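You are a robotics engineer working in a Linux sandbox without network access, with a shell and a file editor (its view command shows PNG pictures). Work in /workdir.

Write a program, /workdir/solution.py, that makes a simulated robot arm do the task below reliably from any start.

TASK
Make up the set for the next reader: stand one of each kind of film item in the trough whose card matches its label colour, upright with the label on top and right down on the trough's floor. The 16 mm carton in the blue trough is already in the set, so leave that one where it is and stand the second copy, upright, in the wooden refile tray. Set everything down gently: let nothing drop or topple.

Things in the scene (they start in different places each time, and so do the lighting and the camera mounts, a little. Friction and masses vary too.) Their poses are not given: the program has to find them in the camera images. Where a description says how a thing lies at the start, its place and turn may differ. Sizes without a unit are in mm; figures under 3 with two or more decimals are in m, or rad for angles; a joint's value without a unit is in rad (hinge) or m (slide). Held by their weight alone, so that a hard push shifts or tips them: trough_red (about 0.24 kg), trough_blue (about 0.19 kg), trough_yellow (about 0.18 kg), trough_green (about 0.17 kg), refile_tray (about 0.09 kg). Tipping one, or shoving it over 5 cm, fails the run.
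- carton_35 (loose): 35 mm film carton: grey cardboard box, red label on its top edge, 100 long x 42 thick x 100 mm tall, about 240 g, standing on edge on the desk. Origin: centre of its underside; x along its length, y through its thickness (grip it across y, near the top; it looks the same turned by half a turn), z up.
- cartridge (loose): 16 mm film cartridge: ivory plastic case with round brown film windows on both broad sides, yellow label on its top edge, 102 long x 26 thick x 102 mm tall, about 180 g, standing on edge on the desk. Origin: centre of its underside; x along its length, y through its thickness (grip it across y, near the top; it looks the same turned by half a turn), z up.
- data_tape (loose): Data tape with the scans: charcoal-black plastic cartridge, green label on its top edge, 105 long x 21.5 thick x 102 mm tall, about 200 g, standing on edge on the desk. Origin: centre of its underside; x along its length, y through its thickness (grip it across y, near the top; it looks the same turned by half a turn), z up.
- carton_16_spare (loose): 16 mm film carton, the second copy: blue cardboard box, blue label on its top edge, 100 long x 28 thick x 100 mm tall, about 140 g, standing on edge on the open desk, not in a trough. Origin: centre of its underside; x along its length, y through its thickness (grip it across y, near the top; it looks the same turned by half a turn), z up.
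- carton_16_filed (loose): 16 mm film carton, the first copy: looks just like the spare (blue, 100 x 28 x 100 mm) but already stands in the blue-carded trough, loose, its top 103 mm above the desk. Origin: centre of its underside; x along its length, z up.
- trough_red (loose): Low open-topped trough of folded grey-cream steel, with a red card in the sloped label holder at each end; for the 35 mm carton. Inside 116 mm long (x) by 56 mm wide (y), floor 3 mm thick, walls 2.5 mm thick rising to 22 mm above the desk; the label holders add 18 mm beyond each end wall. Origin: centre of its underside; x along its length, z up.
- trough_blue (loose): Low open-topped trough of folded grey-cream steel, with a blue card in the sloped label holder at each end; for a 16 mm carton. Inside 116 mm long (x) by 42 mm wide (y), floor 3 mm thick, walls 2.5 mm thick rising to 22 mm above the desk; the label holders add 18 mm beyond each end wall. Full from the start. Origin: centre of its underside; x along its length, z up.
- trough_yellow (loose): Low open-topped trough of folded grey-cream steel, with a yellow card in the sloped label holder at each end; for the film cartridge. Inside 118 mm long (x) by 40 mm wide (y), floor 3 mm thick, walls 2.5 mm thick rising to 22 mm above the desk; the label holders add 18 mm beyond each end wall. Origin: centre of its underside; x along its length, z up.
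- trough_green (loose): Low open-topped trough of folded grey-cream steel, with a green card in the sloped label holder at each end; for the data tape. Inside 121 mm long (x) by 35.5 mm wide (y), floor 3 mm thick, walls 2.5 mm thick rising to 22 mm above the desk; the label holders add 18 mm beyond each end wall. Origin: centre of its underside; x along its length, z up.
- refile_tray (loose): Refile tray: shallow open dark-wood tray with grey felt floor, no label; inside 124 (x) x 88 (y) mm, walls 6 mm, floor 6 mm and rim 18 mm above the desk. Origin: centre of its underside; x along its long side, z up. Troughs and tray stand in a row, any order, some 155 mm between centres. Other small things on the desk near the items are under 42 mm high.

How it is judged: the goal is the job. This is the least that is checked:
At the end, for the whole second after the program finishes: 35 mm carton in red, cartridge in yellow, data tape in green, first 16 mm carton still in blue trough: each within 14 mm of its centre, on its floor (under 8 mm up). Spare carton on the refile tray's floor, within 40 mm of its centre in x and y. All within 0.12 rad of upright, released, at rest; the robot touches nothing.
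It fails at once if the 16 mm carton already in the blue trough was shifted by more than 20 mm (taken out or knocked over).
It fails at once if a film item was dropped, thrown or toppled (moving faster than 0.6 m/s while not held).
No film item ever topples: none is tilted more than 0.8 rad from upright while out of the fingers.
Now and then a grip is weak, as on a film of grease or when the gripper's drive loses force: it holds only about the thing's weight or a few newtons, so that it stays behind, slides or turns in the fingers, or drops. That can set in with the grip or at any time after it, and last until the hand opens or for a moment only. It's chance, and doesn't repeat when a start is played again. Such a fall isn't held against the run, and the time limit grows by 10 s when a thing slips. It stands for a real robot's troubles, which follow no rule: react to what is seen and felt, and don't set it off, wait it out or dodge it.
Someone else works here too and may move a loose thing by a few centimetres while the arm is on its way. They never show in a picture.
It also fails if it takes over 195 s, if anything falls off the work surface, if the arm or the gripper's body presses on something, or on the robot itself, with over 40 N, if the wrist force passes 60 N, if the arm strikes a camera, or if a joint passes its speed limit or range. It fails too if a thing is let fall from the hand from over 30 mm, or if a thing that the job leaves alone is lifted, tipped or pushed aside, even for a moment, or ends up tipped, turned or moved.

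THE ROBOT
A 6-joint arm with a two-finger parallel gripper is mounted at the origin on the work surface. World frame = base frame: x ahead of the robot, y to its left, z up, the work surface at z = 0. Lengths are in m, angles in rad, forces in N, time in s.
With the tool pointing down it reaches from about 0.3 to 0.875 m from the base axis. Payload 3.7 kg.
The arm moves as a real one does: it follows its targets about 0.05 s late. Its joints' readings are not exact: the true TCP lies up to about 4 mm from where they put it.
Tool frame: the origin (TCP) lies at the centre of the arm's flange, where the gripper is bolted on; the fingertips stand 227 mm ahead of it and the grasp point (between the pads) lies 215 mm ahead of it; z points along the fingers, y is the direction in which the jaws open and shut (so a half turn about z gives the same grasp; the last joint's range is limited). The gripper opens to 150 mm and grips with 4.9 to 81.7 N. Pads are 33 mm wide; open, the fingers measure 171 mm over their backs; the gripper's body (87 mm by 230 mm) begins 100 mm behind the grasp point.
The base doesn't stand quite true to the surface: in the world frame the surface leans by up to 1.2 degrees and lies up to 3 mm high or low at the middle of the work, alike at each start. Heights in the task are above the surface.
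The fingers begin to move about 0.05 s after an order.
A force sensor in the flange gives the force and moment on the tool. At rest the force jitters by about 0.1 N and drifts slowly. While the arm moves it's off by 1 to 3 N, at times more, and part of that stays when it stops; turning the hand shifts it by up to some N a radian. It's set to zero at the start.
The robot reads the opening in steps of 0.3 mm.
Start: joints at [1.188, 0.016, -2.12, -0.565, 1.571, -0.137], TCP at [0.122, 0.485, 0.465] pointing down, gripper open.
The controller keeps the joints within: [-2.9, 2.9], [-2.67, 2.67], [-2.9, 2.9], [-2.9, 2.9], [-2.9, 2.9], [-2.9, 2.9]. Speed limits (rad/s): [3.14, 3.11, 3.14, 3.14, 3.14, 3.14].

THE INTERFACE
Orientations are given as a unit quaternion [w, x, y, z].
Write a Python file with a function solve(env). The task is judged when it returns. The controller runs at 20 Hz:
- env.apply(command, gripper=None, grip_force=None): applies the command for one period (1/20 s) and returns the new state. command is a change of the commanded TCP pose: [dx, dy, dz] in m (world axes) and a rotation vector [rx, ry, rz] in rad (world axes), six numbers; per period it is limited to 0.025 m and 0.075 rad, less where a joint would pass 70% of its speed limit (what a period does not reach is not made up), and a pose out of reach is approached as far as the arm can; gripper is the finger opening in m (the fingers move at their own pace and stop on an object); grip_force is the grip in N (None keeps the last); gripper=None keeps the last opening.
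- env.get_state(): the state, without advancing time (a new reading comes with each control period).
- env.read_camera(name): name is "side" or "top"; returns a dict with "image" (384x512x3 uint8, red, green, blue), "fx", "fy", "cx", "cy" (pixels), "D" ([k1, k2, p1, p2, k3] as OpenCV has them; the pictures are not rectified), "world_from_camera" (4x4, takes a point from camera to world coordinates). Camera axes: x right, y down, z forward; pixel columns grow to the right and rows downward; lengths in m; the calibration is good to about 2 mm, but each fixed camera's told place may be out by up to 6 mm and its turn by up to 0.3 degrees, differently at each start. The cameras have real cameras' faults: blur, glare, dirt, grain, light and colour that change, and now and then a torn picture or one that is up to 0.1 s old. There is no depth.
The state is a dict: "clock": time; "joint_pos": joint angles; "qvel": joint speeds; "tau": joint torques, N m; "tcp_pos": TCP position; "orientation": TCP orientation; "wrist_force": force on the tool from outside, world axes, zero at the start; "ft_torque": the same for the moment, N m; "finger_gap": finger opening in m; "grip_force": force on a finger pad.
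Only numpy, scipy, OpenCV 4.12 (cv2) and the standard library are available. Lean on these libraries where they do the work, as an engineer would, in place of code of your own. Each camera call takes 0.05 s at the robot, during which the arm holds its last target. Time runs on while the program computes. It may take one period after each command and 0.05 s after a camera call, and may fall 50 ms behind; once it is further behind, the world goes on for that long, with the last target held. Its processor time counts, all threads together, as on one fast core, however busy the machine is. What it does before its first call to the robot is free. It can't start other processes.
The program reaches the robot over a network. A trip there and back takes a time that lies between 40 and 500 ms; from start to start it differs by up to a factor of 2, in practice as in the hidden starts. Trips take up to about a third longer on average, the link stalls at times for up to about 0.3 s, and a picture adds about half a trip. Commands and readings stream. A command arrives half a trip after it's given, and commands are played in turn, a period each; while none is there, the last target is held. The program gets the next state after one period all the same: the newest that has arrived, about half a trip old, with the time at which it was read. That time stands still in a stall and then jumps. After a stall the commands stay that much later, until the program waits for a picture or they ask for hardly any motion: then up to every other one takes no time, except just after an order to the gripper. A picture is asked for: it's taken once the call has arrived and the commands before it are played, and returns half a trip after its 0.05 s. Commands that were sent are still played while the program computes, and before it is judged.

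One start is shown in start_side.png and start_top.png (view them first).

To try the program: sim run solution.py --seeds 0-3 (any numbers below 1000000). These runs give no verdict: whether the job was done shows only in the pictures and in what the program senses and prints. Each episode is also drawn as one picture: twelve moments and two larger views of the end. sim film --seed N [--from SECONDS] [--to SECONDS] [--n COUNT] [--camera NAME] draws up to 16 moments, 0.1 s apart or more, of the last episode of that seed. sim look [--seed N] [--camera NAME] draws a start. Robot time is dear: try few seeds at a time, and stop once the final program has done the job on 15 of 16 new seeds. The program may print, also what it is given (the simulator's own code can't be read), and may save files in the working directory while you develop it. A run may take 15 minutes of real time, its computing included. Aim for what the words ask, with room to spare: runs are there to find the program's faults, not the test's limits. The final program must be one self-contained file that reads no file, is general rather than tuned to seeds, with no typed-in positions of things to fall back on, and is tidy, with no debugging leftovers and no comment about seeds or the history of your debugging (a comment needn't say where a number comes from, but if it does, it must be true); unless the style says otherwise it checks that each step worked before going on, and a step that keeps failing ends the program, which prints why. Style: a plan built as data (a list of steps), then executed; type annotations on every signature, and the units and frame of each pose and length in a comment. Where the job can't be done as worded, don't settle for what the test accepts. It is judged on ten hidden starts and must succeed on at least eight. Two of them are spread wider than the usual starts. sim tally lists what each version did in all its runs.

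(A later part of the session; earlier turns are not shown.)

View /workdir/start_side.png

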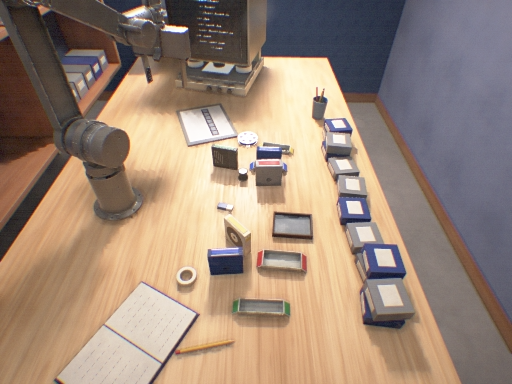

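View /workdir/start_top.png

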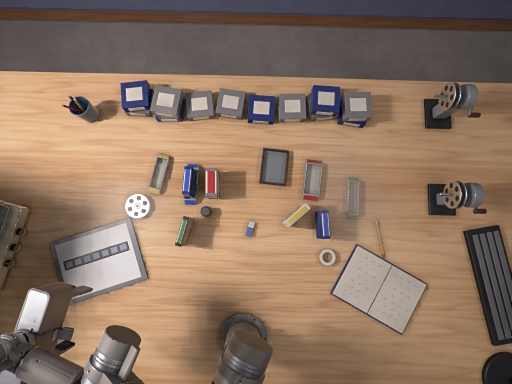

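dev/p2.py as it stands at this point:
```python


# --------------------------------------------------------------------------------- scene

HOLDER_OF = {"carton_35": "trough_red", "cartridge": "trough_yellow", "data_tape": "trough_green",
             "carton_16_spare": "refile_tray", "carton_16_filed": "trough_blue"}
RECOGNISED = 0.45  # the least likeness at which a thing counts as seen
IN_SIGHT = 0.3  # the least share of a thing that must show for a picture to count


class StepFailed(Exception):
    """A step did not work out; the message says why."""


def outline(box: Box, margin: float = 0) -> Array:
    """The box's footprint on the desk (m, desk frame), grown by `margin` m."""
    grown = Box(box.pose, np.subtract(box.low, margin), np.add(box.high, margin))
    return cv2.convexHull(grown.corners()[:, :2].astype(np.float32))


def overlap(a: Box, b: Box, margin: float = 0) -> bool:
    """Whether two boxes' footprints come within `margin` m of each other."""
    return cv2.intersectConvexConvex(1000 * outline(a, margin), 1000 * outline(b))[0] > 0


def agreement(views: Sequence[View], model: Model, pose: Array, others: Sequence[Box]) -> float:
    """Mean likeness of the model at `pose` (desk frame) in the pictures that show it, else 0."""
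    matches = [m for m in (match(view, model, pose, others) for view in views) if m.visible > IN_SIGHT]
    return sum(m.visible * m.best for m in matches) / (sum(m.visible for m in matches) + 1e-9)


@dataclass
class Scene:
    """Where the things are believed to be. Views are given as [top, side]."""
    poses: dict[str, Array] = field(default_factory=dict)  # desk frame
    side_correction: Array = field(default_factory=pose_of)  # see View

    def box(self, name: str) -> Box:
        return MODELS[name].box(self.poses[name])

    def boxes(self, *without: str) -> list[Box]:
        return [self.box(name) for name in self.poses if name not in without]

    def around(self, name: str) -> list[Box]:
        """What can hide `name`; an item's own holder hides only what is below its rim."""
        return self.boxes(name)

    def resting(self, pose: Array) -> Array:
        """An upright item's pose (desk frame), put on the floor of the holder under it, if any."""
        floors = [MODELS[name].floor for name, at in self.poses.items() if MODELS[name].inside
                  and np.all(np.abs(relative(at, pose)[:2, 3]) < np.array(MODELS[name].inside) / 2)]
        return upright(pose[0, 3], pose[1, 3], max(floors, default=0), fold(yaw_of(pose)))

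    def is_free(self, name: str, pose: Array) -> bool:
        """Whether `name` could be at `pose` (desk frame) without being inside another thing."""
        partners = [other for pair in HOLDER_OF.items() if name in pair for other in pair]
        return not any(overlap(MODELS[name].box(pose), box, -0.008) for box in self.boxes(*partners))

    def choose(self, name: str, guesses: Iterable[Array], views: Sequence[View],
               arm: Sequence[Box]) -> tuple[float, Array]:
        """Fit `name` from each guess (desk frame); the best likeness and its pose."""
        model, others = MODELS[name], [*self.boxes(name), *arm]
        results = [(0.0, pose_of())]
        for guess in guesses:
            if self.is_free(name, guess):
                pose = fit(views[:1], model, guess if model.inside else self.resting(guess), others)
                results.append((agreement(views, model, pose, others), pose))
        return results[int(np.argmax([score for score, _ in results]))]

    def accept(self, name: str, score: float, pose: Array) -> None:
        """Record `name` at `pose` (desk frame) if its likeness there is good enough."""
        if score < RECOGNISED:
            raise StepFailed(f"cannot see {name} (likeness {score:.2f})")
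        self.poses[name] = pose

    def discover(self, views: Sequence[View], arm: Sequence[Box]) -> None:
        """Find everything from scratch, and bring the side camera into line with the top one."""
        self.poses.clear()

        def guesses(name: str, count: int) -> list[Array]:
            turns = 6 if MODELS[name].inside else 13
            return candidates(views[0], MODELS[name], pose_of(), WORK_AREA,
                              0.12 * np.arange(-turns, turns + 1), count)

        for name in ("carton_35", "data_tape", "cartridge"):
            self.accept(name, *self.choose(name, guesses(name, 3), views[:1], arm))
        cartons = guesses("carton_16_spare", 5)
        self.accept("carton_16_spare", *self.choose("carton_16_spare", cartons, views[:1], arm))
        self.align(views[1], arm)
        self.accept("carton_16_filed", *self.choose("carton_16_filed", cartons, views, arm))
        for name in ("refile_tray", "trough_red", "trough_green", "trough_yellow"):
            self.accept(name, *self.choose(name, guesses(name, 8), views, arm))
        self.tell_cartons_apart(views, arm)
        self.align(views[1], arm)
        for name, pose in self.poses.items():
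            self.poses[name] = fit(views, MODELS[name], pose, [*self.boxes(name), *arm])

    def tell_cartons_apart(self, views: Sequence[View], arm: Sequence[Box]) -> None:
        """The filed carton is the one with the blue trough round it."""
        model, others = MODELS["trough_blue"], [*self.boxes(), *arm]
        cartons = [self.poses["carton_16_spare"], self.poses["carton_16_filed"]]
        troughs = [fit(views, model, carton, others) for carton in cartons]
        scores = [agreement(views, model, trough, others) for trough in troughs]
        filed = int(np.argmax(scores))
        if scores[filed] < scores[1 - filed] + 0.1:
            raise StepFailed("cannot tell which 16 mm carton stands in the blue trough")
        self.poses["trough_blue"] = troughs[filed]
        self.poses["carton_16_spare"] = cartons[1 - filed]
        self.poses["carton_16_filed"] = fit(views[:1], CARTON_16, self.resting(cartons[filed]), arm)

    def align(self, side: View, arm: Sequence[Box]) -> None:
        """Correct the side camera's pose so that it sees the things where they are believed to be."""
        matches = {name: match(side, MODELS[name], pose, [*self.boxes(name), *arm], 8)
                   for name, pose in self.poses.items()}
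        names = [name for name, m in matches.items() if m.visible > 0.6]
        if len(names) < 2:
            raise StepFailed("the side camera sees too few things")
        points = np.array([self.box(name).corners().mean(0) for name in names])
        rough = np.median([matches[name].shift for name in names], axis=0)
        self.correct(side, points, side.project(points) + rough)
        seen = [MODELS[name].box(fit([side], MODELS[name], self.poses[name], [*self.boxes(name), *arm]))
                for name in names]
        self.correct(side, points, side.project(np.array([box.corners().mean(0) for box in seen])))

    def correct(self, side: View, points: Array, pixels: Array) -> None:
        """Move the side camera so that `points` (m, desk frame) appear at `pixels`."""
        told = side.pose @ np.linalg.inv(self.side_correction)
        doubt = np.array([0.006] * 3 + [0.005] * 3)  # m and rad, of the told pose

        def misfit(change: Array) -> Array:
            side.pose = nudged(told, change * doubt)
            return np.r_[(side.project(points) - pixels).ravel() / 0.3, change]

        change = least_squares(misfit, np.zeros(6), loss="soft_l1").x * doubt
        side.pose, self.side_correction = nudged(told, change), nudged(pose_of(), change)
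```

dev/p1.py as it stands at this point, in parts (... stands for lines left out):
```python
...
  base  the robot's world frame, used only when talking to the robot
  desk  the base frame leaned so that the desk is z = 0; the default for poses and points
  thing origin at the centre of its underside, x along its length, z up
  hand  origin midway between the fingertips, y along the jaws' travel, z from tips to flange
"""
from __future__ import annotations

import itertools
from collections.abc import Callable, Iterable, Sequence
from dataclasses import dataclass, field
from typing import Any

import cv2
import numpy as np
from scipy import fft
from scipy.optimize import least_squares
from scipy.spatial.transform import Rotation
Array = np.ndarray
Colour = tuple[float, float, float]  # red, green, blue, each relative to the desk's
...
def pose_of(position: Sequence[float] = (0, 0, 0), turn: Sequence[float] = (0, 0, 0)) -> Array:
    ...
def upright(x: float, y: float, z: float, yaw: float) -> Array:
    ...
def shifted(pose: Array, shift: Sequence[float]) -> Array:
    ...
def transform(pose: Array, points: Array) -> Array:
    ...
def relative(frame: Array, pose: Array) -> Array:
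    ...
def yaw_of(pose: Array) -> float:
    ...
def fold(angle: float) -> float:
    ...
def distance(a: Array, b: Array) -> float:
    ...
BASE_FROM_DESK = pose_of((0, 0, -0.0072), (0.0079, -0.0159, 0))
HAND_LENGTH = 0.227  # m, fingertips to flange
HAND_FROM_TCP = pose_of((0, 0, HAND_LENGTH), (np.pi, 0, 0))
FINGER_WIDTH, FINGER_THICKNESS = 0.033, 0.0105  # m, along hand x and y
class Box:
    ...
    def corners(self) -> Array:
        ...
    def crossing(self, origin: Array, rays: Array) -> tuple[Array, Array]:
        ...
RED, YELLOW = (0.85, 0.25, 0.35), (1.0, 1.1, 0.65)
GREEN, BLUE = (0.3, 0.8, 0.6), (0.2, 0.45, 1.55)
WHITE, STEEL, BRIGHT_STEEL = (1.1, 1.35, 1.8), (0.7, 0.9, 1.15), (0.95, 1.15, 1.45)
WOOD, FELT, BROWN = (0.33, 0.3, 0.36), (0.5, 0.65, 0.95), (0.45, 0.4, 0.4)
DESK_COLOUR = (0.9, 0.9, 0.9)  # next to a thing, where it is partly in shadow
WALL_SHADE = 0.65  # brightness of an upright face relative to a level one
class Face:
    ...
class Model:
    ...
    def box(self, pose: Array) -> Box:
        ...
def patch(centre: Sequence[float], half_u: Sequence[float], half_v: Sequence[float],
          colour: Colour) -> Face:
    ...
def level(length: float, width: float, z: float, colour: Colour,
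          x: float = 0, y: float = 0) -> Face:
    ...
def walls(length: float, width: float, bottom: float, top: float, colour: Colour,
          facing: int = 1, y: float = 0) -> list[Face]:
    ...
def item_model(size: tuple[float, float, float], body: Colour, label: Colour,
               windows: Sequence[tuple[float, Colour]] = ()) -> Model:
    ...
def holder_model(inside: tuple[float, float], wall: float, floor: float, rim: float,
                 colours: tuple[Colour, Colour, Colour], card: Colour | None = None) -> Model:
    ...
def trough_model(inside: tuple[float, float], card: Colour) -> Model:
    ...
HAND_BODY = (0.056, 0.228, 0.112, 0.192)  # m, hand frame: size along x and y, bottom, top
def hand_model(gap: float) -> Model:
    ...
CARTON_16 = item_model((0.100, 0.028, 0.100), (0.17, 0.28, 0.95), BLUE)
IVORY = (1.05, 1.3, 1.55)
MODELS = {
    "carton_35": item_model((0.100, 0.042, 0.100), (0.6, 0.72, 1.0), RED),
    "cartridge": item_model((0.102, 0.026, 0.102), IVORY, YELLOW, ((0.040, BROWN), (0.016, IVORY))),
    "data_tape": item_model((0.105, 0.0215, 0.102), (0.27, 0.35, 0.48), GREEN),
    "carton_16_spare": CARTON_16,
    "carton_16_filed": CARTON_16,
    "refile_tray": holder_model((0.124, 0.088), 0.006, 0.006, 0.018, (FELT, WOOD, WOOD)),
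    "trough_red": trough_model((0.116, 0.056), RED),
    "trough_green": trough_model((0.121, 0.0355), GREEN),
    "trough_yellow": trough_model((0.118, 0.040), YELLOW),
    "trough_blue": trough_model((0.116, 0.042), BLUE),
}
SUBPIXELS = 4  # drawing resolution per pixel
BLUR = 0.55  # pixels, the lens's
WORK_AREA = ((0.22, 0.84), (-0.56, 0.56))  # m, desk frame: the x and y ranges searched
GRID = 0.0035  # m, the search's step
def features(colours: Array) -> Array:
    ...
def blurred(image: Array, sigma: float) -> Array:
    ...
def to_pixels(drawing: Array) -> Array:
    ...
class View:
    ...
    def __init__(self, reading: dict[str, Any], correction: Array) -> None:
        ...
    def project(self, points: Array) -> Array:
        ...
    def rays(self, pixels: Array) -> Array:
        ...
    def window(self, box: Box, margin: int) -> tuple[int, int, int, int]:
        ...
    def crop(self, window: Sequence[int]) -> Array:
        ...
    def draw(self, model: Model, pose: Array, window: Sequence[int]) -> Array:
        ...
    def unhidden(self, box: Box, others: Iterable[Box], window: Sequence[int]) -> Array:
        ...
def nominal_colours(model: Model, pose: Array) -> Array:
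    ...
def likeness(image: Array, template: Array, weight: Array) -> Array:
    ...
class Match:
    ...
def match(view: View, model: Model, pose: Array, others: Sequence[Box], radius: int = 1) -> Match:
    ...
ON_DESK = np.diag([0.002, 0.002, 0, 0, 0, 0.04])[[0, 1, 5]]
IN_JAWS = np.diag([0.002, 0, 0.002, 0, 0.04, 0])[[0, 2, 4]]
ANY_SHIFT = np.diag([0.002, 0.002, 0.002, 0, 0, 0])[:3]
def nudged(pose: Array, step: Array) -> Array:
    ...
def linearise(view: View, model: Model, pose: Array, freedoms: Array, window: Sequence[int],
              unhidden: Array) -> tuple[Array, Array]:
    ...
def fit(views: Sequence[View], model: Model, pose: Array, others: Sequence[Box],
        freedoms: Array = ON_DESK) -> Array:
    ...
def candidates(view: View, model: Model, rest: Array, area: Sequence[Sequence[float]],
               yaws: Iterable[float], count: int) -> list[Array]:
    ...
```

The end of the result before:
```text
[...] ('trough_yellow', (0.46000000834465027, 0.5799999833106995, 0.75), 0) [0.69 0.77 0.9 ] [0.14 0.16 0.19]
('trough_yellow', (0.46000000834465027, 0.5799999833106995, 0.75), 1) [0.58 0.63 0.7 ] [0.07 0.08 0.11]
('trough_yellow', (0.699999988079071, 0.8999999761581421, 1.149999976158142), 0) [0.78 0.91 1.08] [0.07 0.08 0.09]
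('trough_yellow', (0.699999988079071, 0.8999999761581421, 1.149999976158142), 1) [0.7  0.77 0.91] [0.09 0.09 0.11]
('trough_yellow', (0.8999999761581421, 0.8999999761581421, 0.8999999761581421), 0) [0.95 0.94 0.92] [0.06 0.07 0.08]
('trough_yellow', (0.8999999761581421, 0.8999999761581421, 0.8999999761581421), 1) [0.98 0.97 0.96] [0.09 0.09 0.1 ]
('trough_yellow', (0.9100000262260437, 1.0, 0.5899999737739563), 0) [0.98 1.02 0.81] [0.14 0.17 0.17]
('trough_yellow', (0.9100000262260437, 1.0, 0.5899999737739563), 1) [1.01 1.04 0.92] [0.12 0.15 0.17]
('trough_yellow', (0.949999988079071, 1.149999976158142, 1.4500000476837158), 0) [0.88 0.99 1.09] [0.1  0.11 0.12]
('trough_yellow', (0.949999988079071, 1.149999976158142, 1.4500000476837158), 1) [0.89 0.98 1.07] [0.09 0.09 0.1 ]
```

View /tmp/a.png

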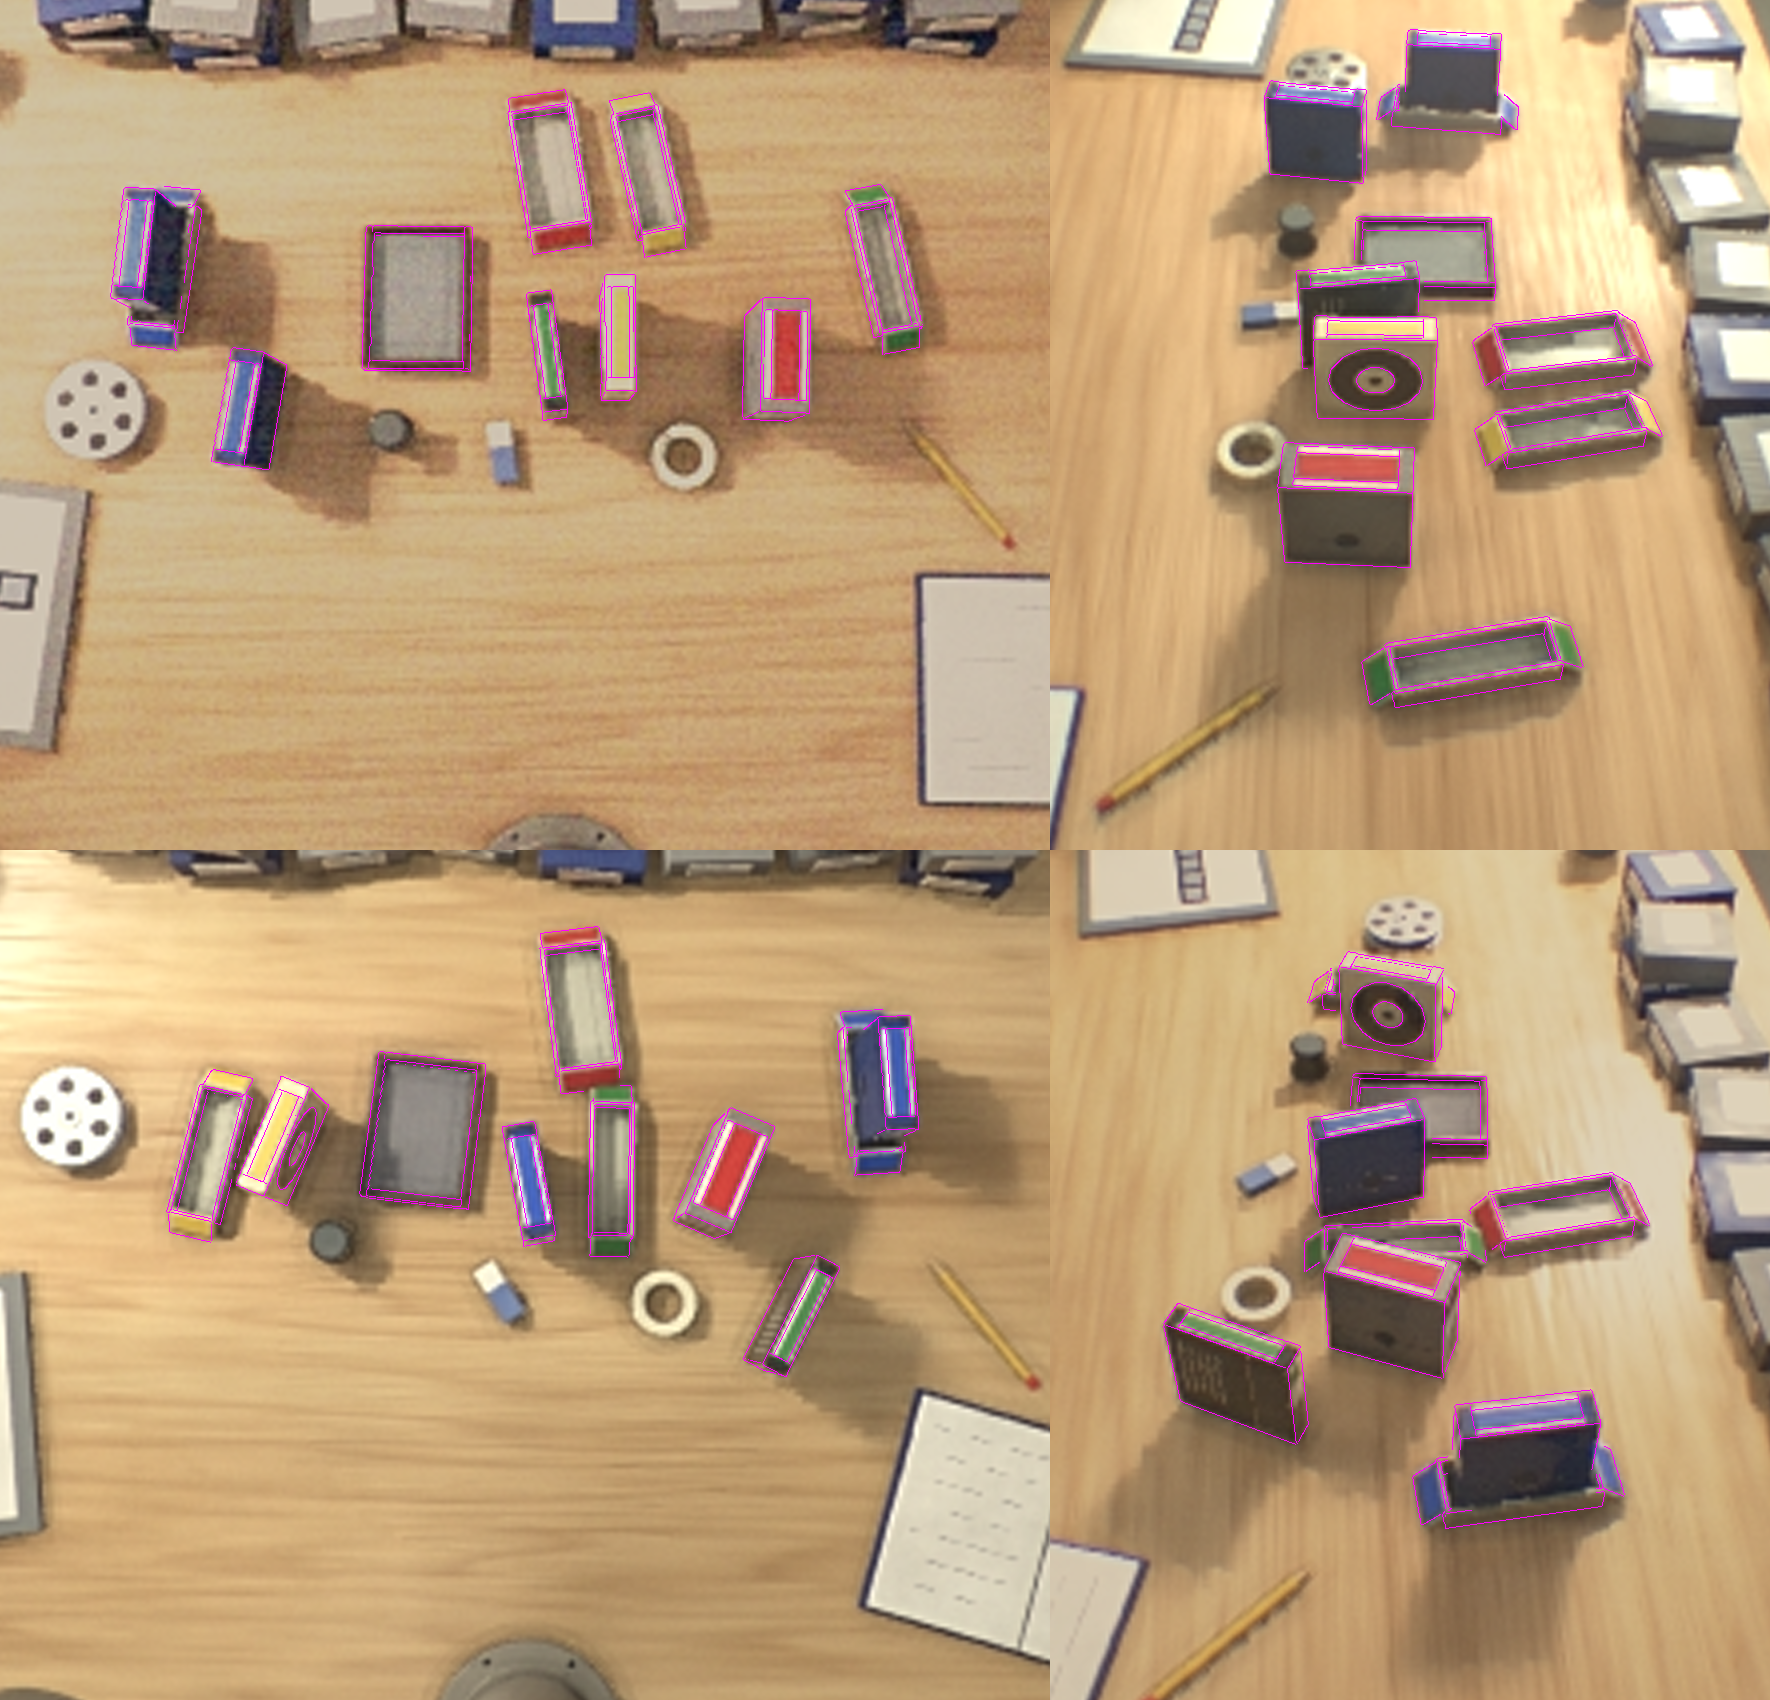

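```bash
cd /workdir; python3 - <<'E'
s=open('dev/p2.py').read()
a=s.index('    def around(');b=s.index('    def resting(')
s=s[:a]+s[b:]
s+='''
    def verify(self, name: str, views: Sequence[View], arm: Sequence[Box]) -> Sighting:
        """Check that `name` is where it was, and refine its pose if so."""
        model, old, others = MODELS[name], self.poses[name], [*self.boxes(name), *arm]
        views = [view for view in views if match(view, model, old, others).visible > IN_SIGHT]
        if not views:
            return Sighting.HIDDEN
        pose = fit(views, model, old, others)
        matches = [match(view, model, pose, others, 14) for view in views]
        clearest = max(matches, key=attrgetter("visible"))
        if (distance(pose, old) > 0.005 or abs(yaw_of(relative(old, pose))) > 0.08
                or clearest.score < max(RECOGNISED - 0.1, clearest.best - 0.1)):
            return Sighting.GONE
        share = 0.5 * clearest.visible
        self.poses[name] = upright(*(old + share * (pose - old))[:3, 3],
                                   yaw_of(old) + share * yaw_of(relative(old, pose)))
        return Sighting.THERE

    def relocate(self, name: str, views: Sequence[View], arm: Sequence[Box]) -> None:
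        """Search for `name` round the place where it was last."""
        model, old = MODELS[name], self.poses[name]
        area = [(centre - 0.09, centre + 0.09) for centre in old[:2, 3]]
        guesses = [old, *candidates(views[0], model, pose_of(), area,
                                    yaw_of(old) + 0.12 * np.arange(-8, 9), 4)]
        guesses += [upright(*self.poses[item][:2, 3], 0, yaw_of(self.poses[item]))
                    for item, holder in HOLDER_OF.items()
                    if holder == name and item in self.poses and distance(self.poses[item], old) < 0.06]
        score, pose = self.choose(name, guesses, views, arm)
        self.accept(name, score, fit(views, model, pose, [*self.boxes(name), *arm]))

    def is_placed(self, item: str) -> bool:
        """Whether the item stands inside its holder."""
        holder = HOLDER_OF[item]
        corners = transform(np.linalg.inv(self.poses[holder]), self.box(item).corners())
        return bool(np.all(np.abs(corners[:, :2]) < np.array(MODELS[holder].inside) / 2 + 0.004))
'''
s=s.replace('''def outline(''','''class Sighting(Enum):
    THERE = "where it was"
    GONE = "no longer where it was"
    HIDDEN = "hidden from both cameras"


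def outline(''')
open('dev/p2.py','w').write(s)
s=open('dev/p1.py').read()
s=s.replace("from typing import Any","from enum import Enum\nfrom operator import attrgetter\nfrom typing import Any")
open('dev/p1.py','w').write(s)
E
cat > dev/p3.py <<'E'


# ----------------------------------------------------------------------------------- arm

PERIOD = 0.05  # s
TRAVEL_SPEED, CARRY_SPEED, NEAR_SPEED = 0.42, 0.3, 0.12  # m/s, at the fastest point of a move
ACCELERATION = 1.0  # m/s^2
TURN_RADIUS = 0.3  # m; a turn of the hand is timed like a move along an arc of this radius
CREEP_STEP = 0.001  # m per period, while feeling for contact
CREEP_LEAD = 0.0045  # m; the target stays this close to the last reading, which bounds the force
CONTACT_FORCE = 3.5  # N
GRIP_FORCE = 25.0  # N


def wrist_boxes(hand: Array) -> list[Box]:
    """Rough shapes of the arm above the gripper, for the hand at `hand` (desk frame)."""
    flange = transform(hand, np.array([0, 0, HAND_LENGTH]))
    radius = float(np.hypot(*flange[:2]))
    heading = np.arctan2(flange[1], flange[0]) - np.arcsin(0.068 / radius)
    link = upright(*flange, heading)  # origin at the flange, x pointing away from the shoulder
    return [Box(hand, (-0.036, -0.036, 0.195), (0.036, 0.036, 0.36)),
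            Box(hand, (-0.062, -0.03, 0.11), (-0.028, 0.03, 0.2)),
            Box(link, (-0.2, -0.04, 0.03), (0, 0.04, 0.13)),
            Box(link, (-0.3, -0.125, 0.02), (-0.18, 0.04, 0.14)),
            Box(link, (-radius, -0.1, 0.05), (-0.25, -0.03, 0.35))]


def arm_boxes(hand: Array, gap: float) -> list[Box]:
    """Rough shapes of the gripper, open by `gap` m, and the arm; `hand` is in the desk frame."""
    length, width, bottom, top = HAND_BODY
    return [Box(hand, (-length / 2 - 0.002, -width / 2, bottom), (length / 2 + 0.002, width / 2, top)),
            *finger_boxes(hand, gap), *wrist_boxes(hand)]


def finger_boxes(hand: Array, gap: float) -> list[Box]:
    """The two fingers, `gap` m apart; `hand` is in the desk frame."""
    return [Box(hand, (-FINGER_WIDTH / 2, y, 0), (FINGER_WIDTH / 2, y + FINGER_THICKNESS, HAND_BODY[2]))
            for y in (gap / 2, -gap / 2 - FINGER_THICKNESS)]


class Arm:
    """Moves the hand. Poses passed in and out are the hand's, in the desk frame as seen."""

    def __init__(self, env: Any) -> None:
        self.env = env
        self.state = env.get_state()
        self.offset = np.zeros(3)  # m, desk frame: where the hand is seen less where the joints put it
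        self.sightings = 0  # how many sightings of the hand the offset rests on
        self.target = self.reading()  # the commanded pose, desk frame as the joints have it
        self.opening = self.state["finger_gap"]  # m, the commanded gap
        self.held_width: float | None = None  # m, the gap while a thing is held

    def reading(self) -> Array:
        """The hand's pose in the desk frame as the joints have it."""
        turn = Rotation.from_quat(self.state["orientation"], scalar_first=True).as_rotvec()
        return relative(BASE_FROM_DESK, pose_of(self.state["tcp_pos"], turn)) @ np.linalg.inv(HAND_FROM_TCP)

    @property
    def pose(self) -> Array:
        """Where the hand was at the last reading."""
        return shifted(self.reading(), self.offset)

    @property
    def goal(self) -> Array:
        """Where the hand has been told to be."""
        return shifted(self.target, self.offset)

    def boxes(self) -> list[Box]:
        return arm_boxes(self.pose, self.state["finger_gap"])

    def command(self, pose: Array) -> None:
        """Spend one period going to `pose`; fails if what was held has left the fingers."""
        target = shifted(pose, -self.offset)
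        old, new = (BASE_FROM_DESK @ p @ HAND_FROM_TCP for p in (self.target, target))
        turn = Rotation.from_matrix(new[:3, :3] @ old[:3, :3].T).as_rotvec()
        self.state = self.env.apply(np.r_[(new - old)[:3, 3], turn], self.opening, GRIP_FORCE)
        self.target = target
        if self.held_width and self.state["finger_gap"] < self.held_width - 0.006:
            self.held_width = None
            raise StepFailed("the item slipped out of the fingers")

    def wait(self, seconds: float) -> None:
        for _ in range(round(seconds / PERIOD)):
            self.command(self.goal)

    def move(self, pose: Array, speed: float) -> None:
        """Go smoothly to `pose`, swinging round the base, at up to `speed` m/s."""
        start = self.goal
        a, b = (np.array([np.hypot(*p[:2, 3]), np.arctan2(p[1, 3], p[0, 3]), p[2, 3]]) for p in (start, pose))
        turn = Rotation.from_matrix(pose[:3, :3] @ start[:3, :3].T).as_rotvec()
        length = max(np.linalg.norm((b - a) * (1, max(a[0], b[0]), 1)), TURN_RADIUS * np.linalg.norm(turn))
        if length < 0.0003:
            return
        seconds = max(np.pi / 2 * length / speed, np.pi * np.sqrt(length / 2 / ACCELERATION))
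        for share in (1 - np.cos(np.linspace(0, np.pi, int(seconds / PERIOD) + 3)[1:])) / 2:
            radius, azimuth, z = a + share * (b - a)
            step = pose_of(turn=share * turn) @ start
            step[:3, 3] = radius * np.cos(azimuth), radius * np.sin(azimuth), z
            self.command(step)

    def move_to_height(self, z: float, speed: float) -> None:
        """Go straight up or down until the fingertips are `z` m above the desk."""
        self.move(shifted(self.goal, (0, 0, z - self.goal[2, 3])), speed)

    def settle(self) -> None:
        """Wait until the readings show the hand at its goal; fails if it does not get there."""
        for _ in range(40):
            error = relative(self.target, self.reading())
            if np.linalg.norm(error[:3, 3]) < 0.002 and np.abs(self.state["qvel"]).max() < 0.03:
                return
            self.command(self.goal)
        self.target = self.reading()
        raise StepFailed("the hand did not reach its goal")

    def creep_down(self, z: float) -> bool:
        """Lower the fingertips slowly towards height `z` (m); True if contact stops them first."""
        self.settle()
        forces = deque([self.state["wrist_force"][2]], maxlen=16)
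        for _ in range(300):
            goal, height = self.goal, self.pose[2, 3]
            if self.state["wrist_force"][2] - np.median(forces) > CONTACT_FORCE:
                self.move_to_height(height - 0.0005, NEAR_SPEED)
                return True
            if height < z + 0.0015:
                return False
            forces.append(self.state["wrist_force"][2])
            step = np.clip(goal[2, 3] - max(z, height - CREEP_LEAD), 0, CREEP_STEP)
            self.command(shifted(goal, (0, 0, -step)))
        return True

    def set_opening(self, gap: float, speed: float) -> None:
        """Ramp the commanded gap to `gap` m at `speed` m/s."""
        start = self.opening
        for self.opening in np.linspace(start, gap, int(abs(gap - start) / speed / PERIOD) + 2)[1:]:
            self.command(self.goal)

    def await_fingers(self, done: Callable[[dict[str, Any]], bool]) -> bool:
        """Wait until the state has satisfied `done` for three periods; False after 2 s."""
        count = 0
        for _ in range(40):
            self.command(self.goal)
            count = count + 1 if done(self.state) else 0
            if count == 3:
                return True
        return False

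    def calibrate(self, views: Sequence[View]) -> None:
        """Update the offset from the hand's place in the two pictures."""
        model, pose = hand_model(self.state["finger_gap"]), self.pose
        others = wrist_boxes(pose)
        if not self.sightings:
            body = transform(pose, np.array([0, 0, HAND_BODY[3]])) + np.vstack([np.zeros(3), 0.001 * np.eye(3)])
            slopes = np.hstack([view.project(body[1:]) - view.project(body[:1]) for view in views]).T
            shifts = np.hstack([match(view, model, pose, others, 6).shift for view in views])
            pose = shifted(pose, 0.001 * np.linalg.lstsq(slopes, shifts, rcond=None)[0])
        pose = fit(views, model, pose, wrist_boxes(pose), ANY_SHIFT)
        scores = [match(view, model, pose, wrist_boxes(pose)).score for view in views]
        change = (pose - self.pose)[:3, 3]
        print("   hand", np.round(scores, 2), np.round(1000 * (self.offset + change), 1), np.round(pose[:3, 3], 2))  #DBG
        if min(scores) > 0.3 and np.linalg.norm(change) < (0.006 if self.sightings > 1 else 0.02):
            self.sightings += 1
            self.offset = self.offset + change / min(self.sightings, 3)


# ----------------------------------------------------------------------------------- job

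GRIP_DEPTH = 0.040  # m, of the fingertips below an item's top
CLEAR_HEIGHT = 0.128  # m above the desk; whatever is this high passes over every item
ENTRY_GAP = 0.012  # m, between a held item and the rim while both are looked at
TEST_LIFT = 0.016  # m
JAW_ROOM = 0.013  # m, on each side of an item, where its neighbours allow
SLIP = (0.005, 0.07)  # m and rad; a held item that moves more than this has slipped
LOOKOUT_RADIUS, LOOKOUT_HEIGHT = 0.38, 0.2  # m, of the hand while it is out of the cameras' way
ATTEMPTS = 4


def grip_pose(item: str, pose: Array) -> Array:
    """The hand's pose (desk frame) that grips `item` standing at `pose` (desk frame)."""
    return shifted(pose, (0, 0, MODELS[item].size[2] - GRIP_DEPTH))


def seat_pose(scene: Scene, item: str) -> Array:
    """The item's pose (desk frame) in the middle of its holder's floor."""
    holder = HOLDER_OF[item]
    return shifted(scene.poses[holder], (0, 0, MODELS[holder].floor))


def jaw_room(scene: Scene, item: str, hand: Array) -> float:
    """How far (m) each finger can stand off `item` before it meets a neighbouring item."""
    neighbours = [scene.box(name) for name in HOLDER_OF if name != item and name in scene.poses]
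    for room in np.arange(0, 0.04, 0.002):
        fingers = finger_boxes(hand, MODELS[item].size[1] + 2 * room)
        if any(overlap(finger, box) for finger in fingers for box in neighbours):
            return float(room)
    return 0.04


class Job:
    """The actions that a plan is made of. Each raises StepFailed if it did not work."""

    def __init__(self, env: Any) -> None:
        self.env = env
        self.arm = Arm(env)
        self.scene = Scene()
        self.views: list[View] = []  # the latest pictures: top, side
        self.in_hand = pose_of()  # the held item's pose in the hand frame

    def look(self) -> None:
        """Take a picture with each camera once the hand is at rest."""
        self.arm.wait(0.2)
        self.views = [View(self.env.read_camera("top"), pose_of()),
                      View(self.env.read_camera("side"), self.scene.side_correction)]
        self.arm.state = self.env.get_state()
        self.arm.settle()

    def obstacles(self, item: str) -> list[Box]:
        """The arm's shapes, with the item's if it is in the hand."""
        held = [MODELS[item].box(self.arm.pose @ self.in_hand)] if self.arm.held_width else []
        return self.arm.boxes() + held

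    def rise(self) -> None:
        """Lift the hand, and what it holds, above every item."""
        hang = -self.in_hand[2, 3] + 0.05 * abs(self.in_hand[2, 0]) if self.arm.held_width else 0
        if self.arm.goal[2, 3] < CLEAR_HEIGHT + hang - 0.006:
            self.arm.move_to_height(CLEAR_HEIGHT + hang, 2 * NEAR_SPEED)

    def travel(self, pose: Array) -> None:
        """Take the hand to `pose` (desk frame), over the items unless it is nearly there."""
        arm = self.arm
        if distance(arm.goal, pose) > 0.008 or abs(yaw_of(relative(arm.goal, pose))) > 0.1:
            self.rise()
            height = max(pose[2, 3], arm.goal[2, 3] if arm.held_width else CLEAR_HEIGHT)
            arm.move(shifted(pose, (0, 0, height - pose[2, 3])), CARRY_SPEED if arm.held_width else TRAVEL_SPEED)
        arm.move(pose, 2 * NEAR_SPEED)

    def stand_aside(self, names: Sequence[str]) -> None:
        """Go to the nearest place from which the arm does not hide `names` from above."""
        points = np.vstack([Box(box.pose, np.subtract(box.low, (0.03, 0.03, 0)), np.add(box.high, (0.03, 0.03, 0))).corners()
                            for box in map(self.scene.box, names)] + [self.scene.poses[name][:3, 3] for name in names])
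        eye = self.views[0].pose[:3, 3]
        rays = (points - eye) / np.linalg.norm(points - eye, axis=1, keepdims=True)

        def cost(hand: Array) -> float:
            hidden = np.any([np.less(*box.crossing(eye, rays)) for box in arm_boxes(hand, 0.05)], axis=0)
            return hidden.sum() + distance(hand, self.arm.goal)

        height = max(LOOKOUT_HEIGHT, self.arm.goal[2, 3])
        self.travel(min((upright(LOOKOUT_RADIUS * np.cos(a), LOOKOUT_RADIUS * np.sin(a), height, a / 2)
                         for a in np.linspace(-1.2, 1.2, 13)), key=cost))

    def survey(self, item: str, names: Sequence[str]) -> None:
        """Get a clear view of `names`, and find those that have moved."""
        self.stand_aside(names)
        self.look()
        for name in names:
            if self.scene.verify(name, self.views, self.obstacles(item)) is not Sighting.THERE:
                old = self.scene.poses[name]
                self.scene.relocate(name, self.views, self.obstacles(item))
                print(f"{name} found {1000 * distance(old, self.scene.poses[name]):.0f} mm from where it was")

    def nearby(self, name: str) -> list[str]:
        """`name` and the items close enough to get in the fingers' way."""
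        poses = self.scene.poses
        return [name] + [other for other in HOLDER_OF if other != name and other in poses
                         and distance(poses[other], poses[name]) < 0.11]

    def go_and_confirm(self, item: str, name: str, station: Callable[[], Array]) -> None:
        """Take the hand to its `station` (desk frame) at `name`, and see that `name` is still there."""
        surveyed = False
        for _ in range(ATTEMPTS):
            self.travel(station())
            for _ in range(2):  # a second look rules out a torn picture
                self.look()
                self.arm.calibrate(self.views)
                sightings = [self.scene.verify(other, self.views, self.obstacles(item)) for other in self.nearby(name)]
                print("   ", self.nearby(name), [s.name for s in sightings])  #DBG
                if Sighting.GONE not in sightings:
                    break
            if sightings[0] is Sighting.THERE and Sighting.GONE not in sightings:
                return
            if surveyed and sightings[0] is not Sighting.GONE:
                return
            before = self.scene.poses[name]
            self.survey(item, self.nearby(name))
            surveyed = True
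        raise StepFailed(f"{name} is not where it was last seen")

    def see_in_hand(self, item: str) -> bool:
        """Update the held item's pose in the hand from the side picture; True if it has slipped."""
        model, hand, side = MODELS[item], self.arm.pose, self.views[1]
        others = [*self.scene.boxes(item), *self.arm.boxes()]
        expected = hand @ self.in_hand
        if match(side, model, expected, others).visible < 0.2:
            return False
        pad = pose_of((0, 0, 0.012))  # the grasp point, hand frame
        guesses = [hand @ pad @ pose_of((0, 0, -drop), (0, tilt, 0)) @ relative(pad, self.in_hand)
                   for drop in (0, 0.008, 0.016, 0.024, 0.032) for tilt in (0, -0.2, 0.2, -0.4, 0.4)]
        guess = guesses[int(np.argmax([match(side, model, g, others).best for g in guesses]))]
        seen, same = (fit([side], model, start, others, IN_JAWS) for start in (guess, expected))
        if match(side, model, same, others).score > match(side, model, seen, others).score - 0.03:
            seen = same
        change = relative(expected, seen)
        slipped = abs(change[2, 3]) > SLIP[0] or abs(change[2, 0]) > SLIP[1]
        print("   inhand", np.round(1000 * change[:3, 3], 1), round(change[2, 0], 3), round(match(side, model, seen, others).score, 2), round(match(side, model, seen, others).visible, 2))  #DBG
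        middle = transform(change, np.array([0, 0, model.size[2] / 2]))
        self.in_hand = self.in_hand @ (change if slipped else pose_of((middle[0] / 2, 0, 0)))
        return slipped

    def let_go(self, item: str) -> None:
        """Open the fingers round the standing item and withdraw upwards."""
        arm, width = self.arm, MODELS[item].size[1]
        self.scene.poses[item] = self.scene.resting(arm.pose @ self.in_hand)
        gap = width + 2 * np.clip(jaw_room(self.scene, item, arm.pose) - 0.004, 0.003, 0.008)
        arm.held_width, arm.opening = None, width
        arm.set_opening(gap, 0.04)

        def is_open(state: dict[str, Any]) -> bool:
            return state["finger_gap"] > gap - 0.002

        if not arm.await_fingers(is_open):
            raise StepFailed("the fingers did not open")
        self.rise()

    def find_all(self, _: str) -> None:
        """Find every thing, before the arm has moved into view."""
        self.look()
        self.scene.discover(self.views, self.arm.boxes())

    def approach(self, item: str) -> None:
        """Bring the open fingers over the item."""
        def station() -> Array:
            hand = grip_pose(item, self.scene.poses[item])
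            room = np.clip(jaw_room(self.scene, item, hand) / 2, 0.005, JAW_ROOM)
            self.arm.opening = MODELS[item].size[1] + 2 * room
            return shifted(hand, (0, 0, CLEAR_HEIGHT - hand[2, 3]))

        self.rise()
        self.go_and_confirm(item, item, station)

    def grasp(self, item: str) -> None:
        """Lower the fingers round the item and close them."""
        arm, width = self.arm, MODELS[item].size[1]
        hand = grip_pose(item, self.scene.poses[item])
        arm.move(shifted(hand, (0, 0, GRIP_DEPTH + 0.005)), NEAR_SPEED)
        if arm.creep_down(hand[2, 3] + GRIP_DEPTH - 0.006):
            raise StepFailed("a finger landed on something")
        arm.move(hand, NEAR_SPEED)
        arm.set_opening(width - 0.002, 0.05)
        arm.opening = 0.0

        def is_closed(state: dict[str, Any]) -> bool:
            return state["finger_gap"] < width + 0.002

        arm.await_fingers(is_closed)
        arm.wait(0.1)
        if abs(arm.state["finger_gap"] - width) > 0.003:
            gap = arm.state["finger_gap"]
            arm.set_opening(width + 2 * JAW_ROOM, 0.1)
            arm.wait(0.3)
            raise StepFailed(f"the fingers closed to {1000 * gap:.0f} mm")
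        arm.held_width = width
        x, _, z = relative(arm.pose, self.scene.poses.pop(item))[:3, 3]
        self.in_hand = pose_of((x, 0, z))

    def lift(self, item: str) -> None:
        """Raise the item a little and see that it comes along; if not, set it down again."""
        arm = self.arm
        floor = (arm.goal @ self.in_hand)[2, 3]
        arm.move_to_height(arm.goal[2, 3] + TEST_LIFT, NEAR_SPEED)
        self.look()
        if self.see_in_hand(item):
            arm.creep_down(floor - self.in_hand[2, 3] - 0.003)
            self.let_go(item)
            raise StepFailed("the item slid in the fingers")

    def carry(self, item: str) -> None:
        """Bring the item just over its holder."""
        holder = HOLDER_OF[item]

        def station() -> Array:
            above = shifted(self.scene.poses[holder], (0, 0, MODELS[holder].size[2] + 2 * ENTRY_GAP))
            return above @ np.linalg.inv(self.in_hand)

        self.go_and_confirm(item, holder, station)
        self.see_in_hand(item)

    def lower(self, item: str) -> None:
        """Lower the item until it is felt to stand on its holder's floor."""
        arm, holder = self.arm, MODELS[HOLDER_OF[item]]
        seated = seat_pose(self.scene, item) @ np.linalg.inv(self.in_hand)
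        arm.move(shifted(seated, (0, 0, holder.size[2] - holder.floor + 0.005)), NEAR_SPEED)
        touched = arm.creep_down(seated[2, 3] - 0.007)
        above = arm.pose[2, 3] - seated[2, 3]
        print("   touch", touched, round(1000 * above, 1))  #DBG
        if above > 0.007:
            raise StepFailed(f"the item met something {1000 * above:.0f} mm above the floor")

    def release(self, item: str) -> None:
        self.let_go(item)

    def check(self, item: str) -> None:
        """See that the item stands in its holder."""
        self.look()
        if self.scene.verify(item, self.views, self.arm.boxes()) is not Sighting.THERE:
            self.survey(item, [item, HOLDER_OF[item]])
        if not self.scene.is_placed(item):
            raise StepFailed("the item does not stand in its holder")

    def recover(self, item: str) -> None:
        """After a failed step, get clear and see how things stand."""
        if not self.arm.held_width and item not in self.scene.poses:
            self.scene.poses[item] = self.scene.resting(self.arm.pose @ self.in_hand)
        self.survey(item, [name for name in (item, HOLDER_OF[item]) if name in self.scene.poses])


# ---------------------------------------------------------------------------------- plan

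@dataclass(frozen=True)
class Step:
    action: Callable[[Job, str], None]
    item: str = ""


TRANSFER = (Job.approach, Job.grasp, Job.lift, Job.carry, Job.lower, Job.release, Job.check)
TO_MOVE = ("carton_16_spare", "carton_35", "cartridge", "data_tape")


def best_order(job: Job) -> tuple[str, ...]:
    """The order of the items that leaves the fingers most room and the side camera its view."""
    @functools.cache
    def trouble(item: str, done: frozenset[str]) -> float:
        scene = Scene({**job.scene.poses, **{name: seat_pose(job.scene, name) for name in done}})
        total = 0.0
        for name, pose in ((item, scene.poses[item]), (HOLDER_OF[item], seat_pose(scene, item))):
            total += 300 * max(0, 0.02 - jaw_room(scene, item, grip_pose(item, pose)))
            visible = match(job.views[1], MODELS[name], scene.poses[name], scene.boxes(name, item)).visible
            total += 3 * max(0, 0.8 - visible)
        return total

    def cost(order: tuple[str, ...]) -> float:
        starts = [job.arm.pose] + [seat_pose(job.scene, item) for item in order]
        return sum(trouble(item, frozenset(order[:k])) + distance(starts[k], job.scene.poses[item])
                   for k, item in enumerate(order))

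    return min(itertools.permutations(TO_MOVE), key=cost)


def execute(job: Job, plan: Sequence[Step]) -> bool:
    """Run the steps in turn, going back after a failed one; False if one keeps failing."""
    failures: Counter[Step] = Counter()
    pending = list(plan)
    while pending:
        step = pending.pop(0)
        print(f"{job.arm.state['clock']:.1f} {step.action.__name__} {step.item}")  #DBG
        try:
            step.action(job, step.item)
        except StepFailed as failure:
            failures[step] += 1
            print(f"{step.action.__name__} {step.item} failed: {failure}")
            if failures[step] == ATTEMPTS:
                print("giving up: that step keeps failing")
                return False
            if step.item:
                again = TRANSFER[TRANSFER.index(Job.carry):] if job.arm.held_width else TRANSFER
                pending = [Step(action, step.item) for action in (Job.recover, *again)] + [
                    later for later in pending if later.item != step.item]
            else:
                pending.insert(0, step)
    return True


def solve(env: Any) -> None:
    job = Job(env)
    if not execute(job, [Step(Job.find_all)]):
        return
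    plan = [Step(action, item) for item in best_order(job) for action in TRANSFER]
    if execute(job, plan):
        print("the set is made up")
E
sed -i 's/^import itertools/import functools\nimport itertools\nfrom collections import Counter, deque/' dev/p1.py
cat > dev/wrap.py <<'E'


import pickle as _pk, time as _tm
_solve=solve
class _Env:
    def __init__(s,e): s.e=e;s.log=[];s.pics=[]
    def get_state(s): return s.e.get_state()
    def apply(s,c,gripper=None,grip_force=None):
        st=s.e.apply(c,gripper=gripper,grip_force=grip_force);s.log.append((c,gripper,st));return st
    def read_camera(s,n):
        d=s.e.read_camera(n);j=_J[0];s.pics.append((n,d,s.e.get_state(),dict(j.scene.poses),j.scene.side_correction,j.arm.offset,j.in_hand,j.arm.held_width));return d
_J=[];_init=Job.__init__
def _i(s,e): _init(s,e);_J.append(s)
Job.__init__=_i
def solve(env):
    e=_Env(env);n=int(_tm.time()*1e6)%10**12;print('REC',n)
    try:
        _solve(e)
        if FINAL:
            j=_J[0];j.stand_aside(list(j.scene.poses));j.look()
            for it,h in HOLDER_OF.items():
                if it not in j.scene.poses: continue
                o=j.arm.boxes();a=fit(j.views,MODELS[it],j.scene.poses[it],j.scene.boxes(it)+o);b=fit(j.views,MODELS[h],j.scene.poses[h],j.scene.boxes(h)+o);r=relative(b,a)
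                print('FINAL',it,np.round(r[:2,3]*1000,1),round(np.degrees(yaw_of(r)),1),round(agreement(j.views,MODELS[it],a,j.scene.boxes(it)+o),2))
    finally: _pk.dump((e.log,e.pics),open(f'/workdir/data/rec_{n}.pkl','wb'))
FINAL=True
E
cat > dev/run.sh <<'E'
cd /workdir; cat dev/p1.py dev/p2.py dev/p3.py dev/wrap.py > dev/try.py
sim run dev/try.py --seeds $1 > /tmp/o.txt; cat /tmp/o.txt >> data/all.txt
python3 - <<'P'
import re,os
for b in re.split(r'\n(?=seed \d+:)',open('/tmp/o.txt').read()):
    m=re.match(r'seed (\d+):.*?REC (\d+)',b,re.S)
    if m and os.path.exists(f'data/rec_{m[2]}.pkl'): os.rename(f'data/rec_{m[2]}.pkl',f'data/r{m[1]}.pkl')
P
cat /tmp/o.txt
E
bash dev/run.sh 1
```

```text
seed 1: ran (48.82 s, 4.45 s of it while the program computed)
  peaks (forces smoothed over 0.04 s; joint_speed as a share of its limit): {'wrist_N': 12.65, 'joint_speed': 0.27}
  printed:
    REC 221012803434
    0.0 find_all 
    0.6 approach carton_35
       hand [0.73 0.43] [-2.9 10.9 22. ] [0.41 0.33 0.15]
        ['carton_35'] ['THERE']
    5.6 grasp carton_35
    8.8 lift carton_35
       inhand [-1.5 -0.  -2.3] -0.005 0.51 0.64
    9.9 carry carton_35
       hand [0.76 0.71] [-4.3 11.6 25.5] [ 0.62 -0.21  0.13]
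        ['trough_red'] ['THERE']
       inhand [-3.6  0.  13.7] 0.037 0.7 0.46
    15.8 lower carton_35
       touch True 13.9
    lower carton_35 failed: the item met something 14 mm above the floor
    18.1 recover carton_35
    21.2 carry carton_35
       hand [0.74 0.72] [-3.9 14.3 22.7] [ 0.62 -0.21  0.12]
        ['trough_red'] ['THERE']
       inhand [-3.1  0.  -2.4] -0.025 0.7 0.5
    24.3 lower carton_35
       touch True 13.7
    lower carton_35 failed: the item met something 14 mm above the floor
    26.3 recover carton_35
    29.4 carry carton_35
       hand [0.73 0.77] [-3.7 14.9 22.5] [ 0.62 -0.21  0.12]
        ['trough_red'] ['THERE']
       inhand [-0.9  0.  -2.1] -0.012 0.73 0.49
    32.6 lower carton_35
       touch True 13.6
    lower carton_35 failed: the item met something 14 mm above the floor
    34.6 recover carton_35
    37.8 carry carton_35
       hand [0.74 0.78] [-3.8 13.9 24. ] [ 0.62 -0.21  0.12]
        ['trough_red'] ['THERE']
       inhand [-0.9 -0.  -2.1] -0.011 0.73 0.49
    40.9 lower carton_35
       touch True 13.5
    lower carton_35 failed: the item met something 14 mm above the floor
    giving up: that step keeps failing
    FINAL cartridge [-99.4 -89.9] -1.2 0.77
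    FINAL data_tape [-244.6  -14.6] 5.4 0.81
    FINAL carton_16_spare [-229.5  -53.8] 8.1 0.87
    FINAL carton_16_filed [ 2.7 -2.1] 1.7 0.86
seed 1 drawn, picture: /workdir/pics/film_25_1.png
1 run
```

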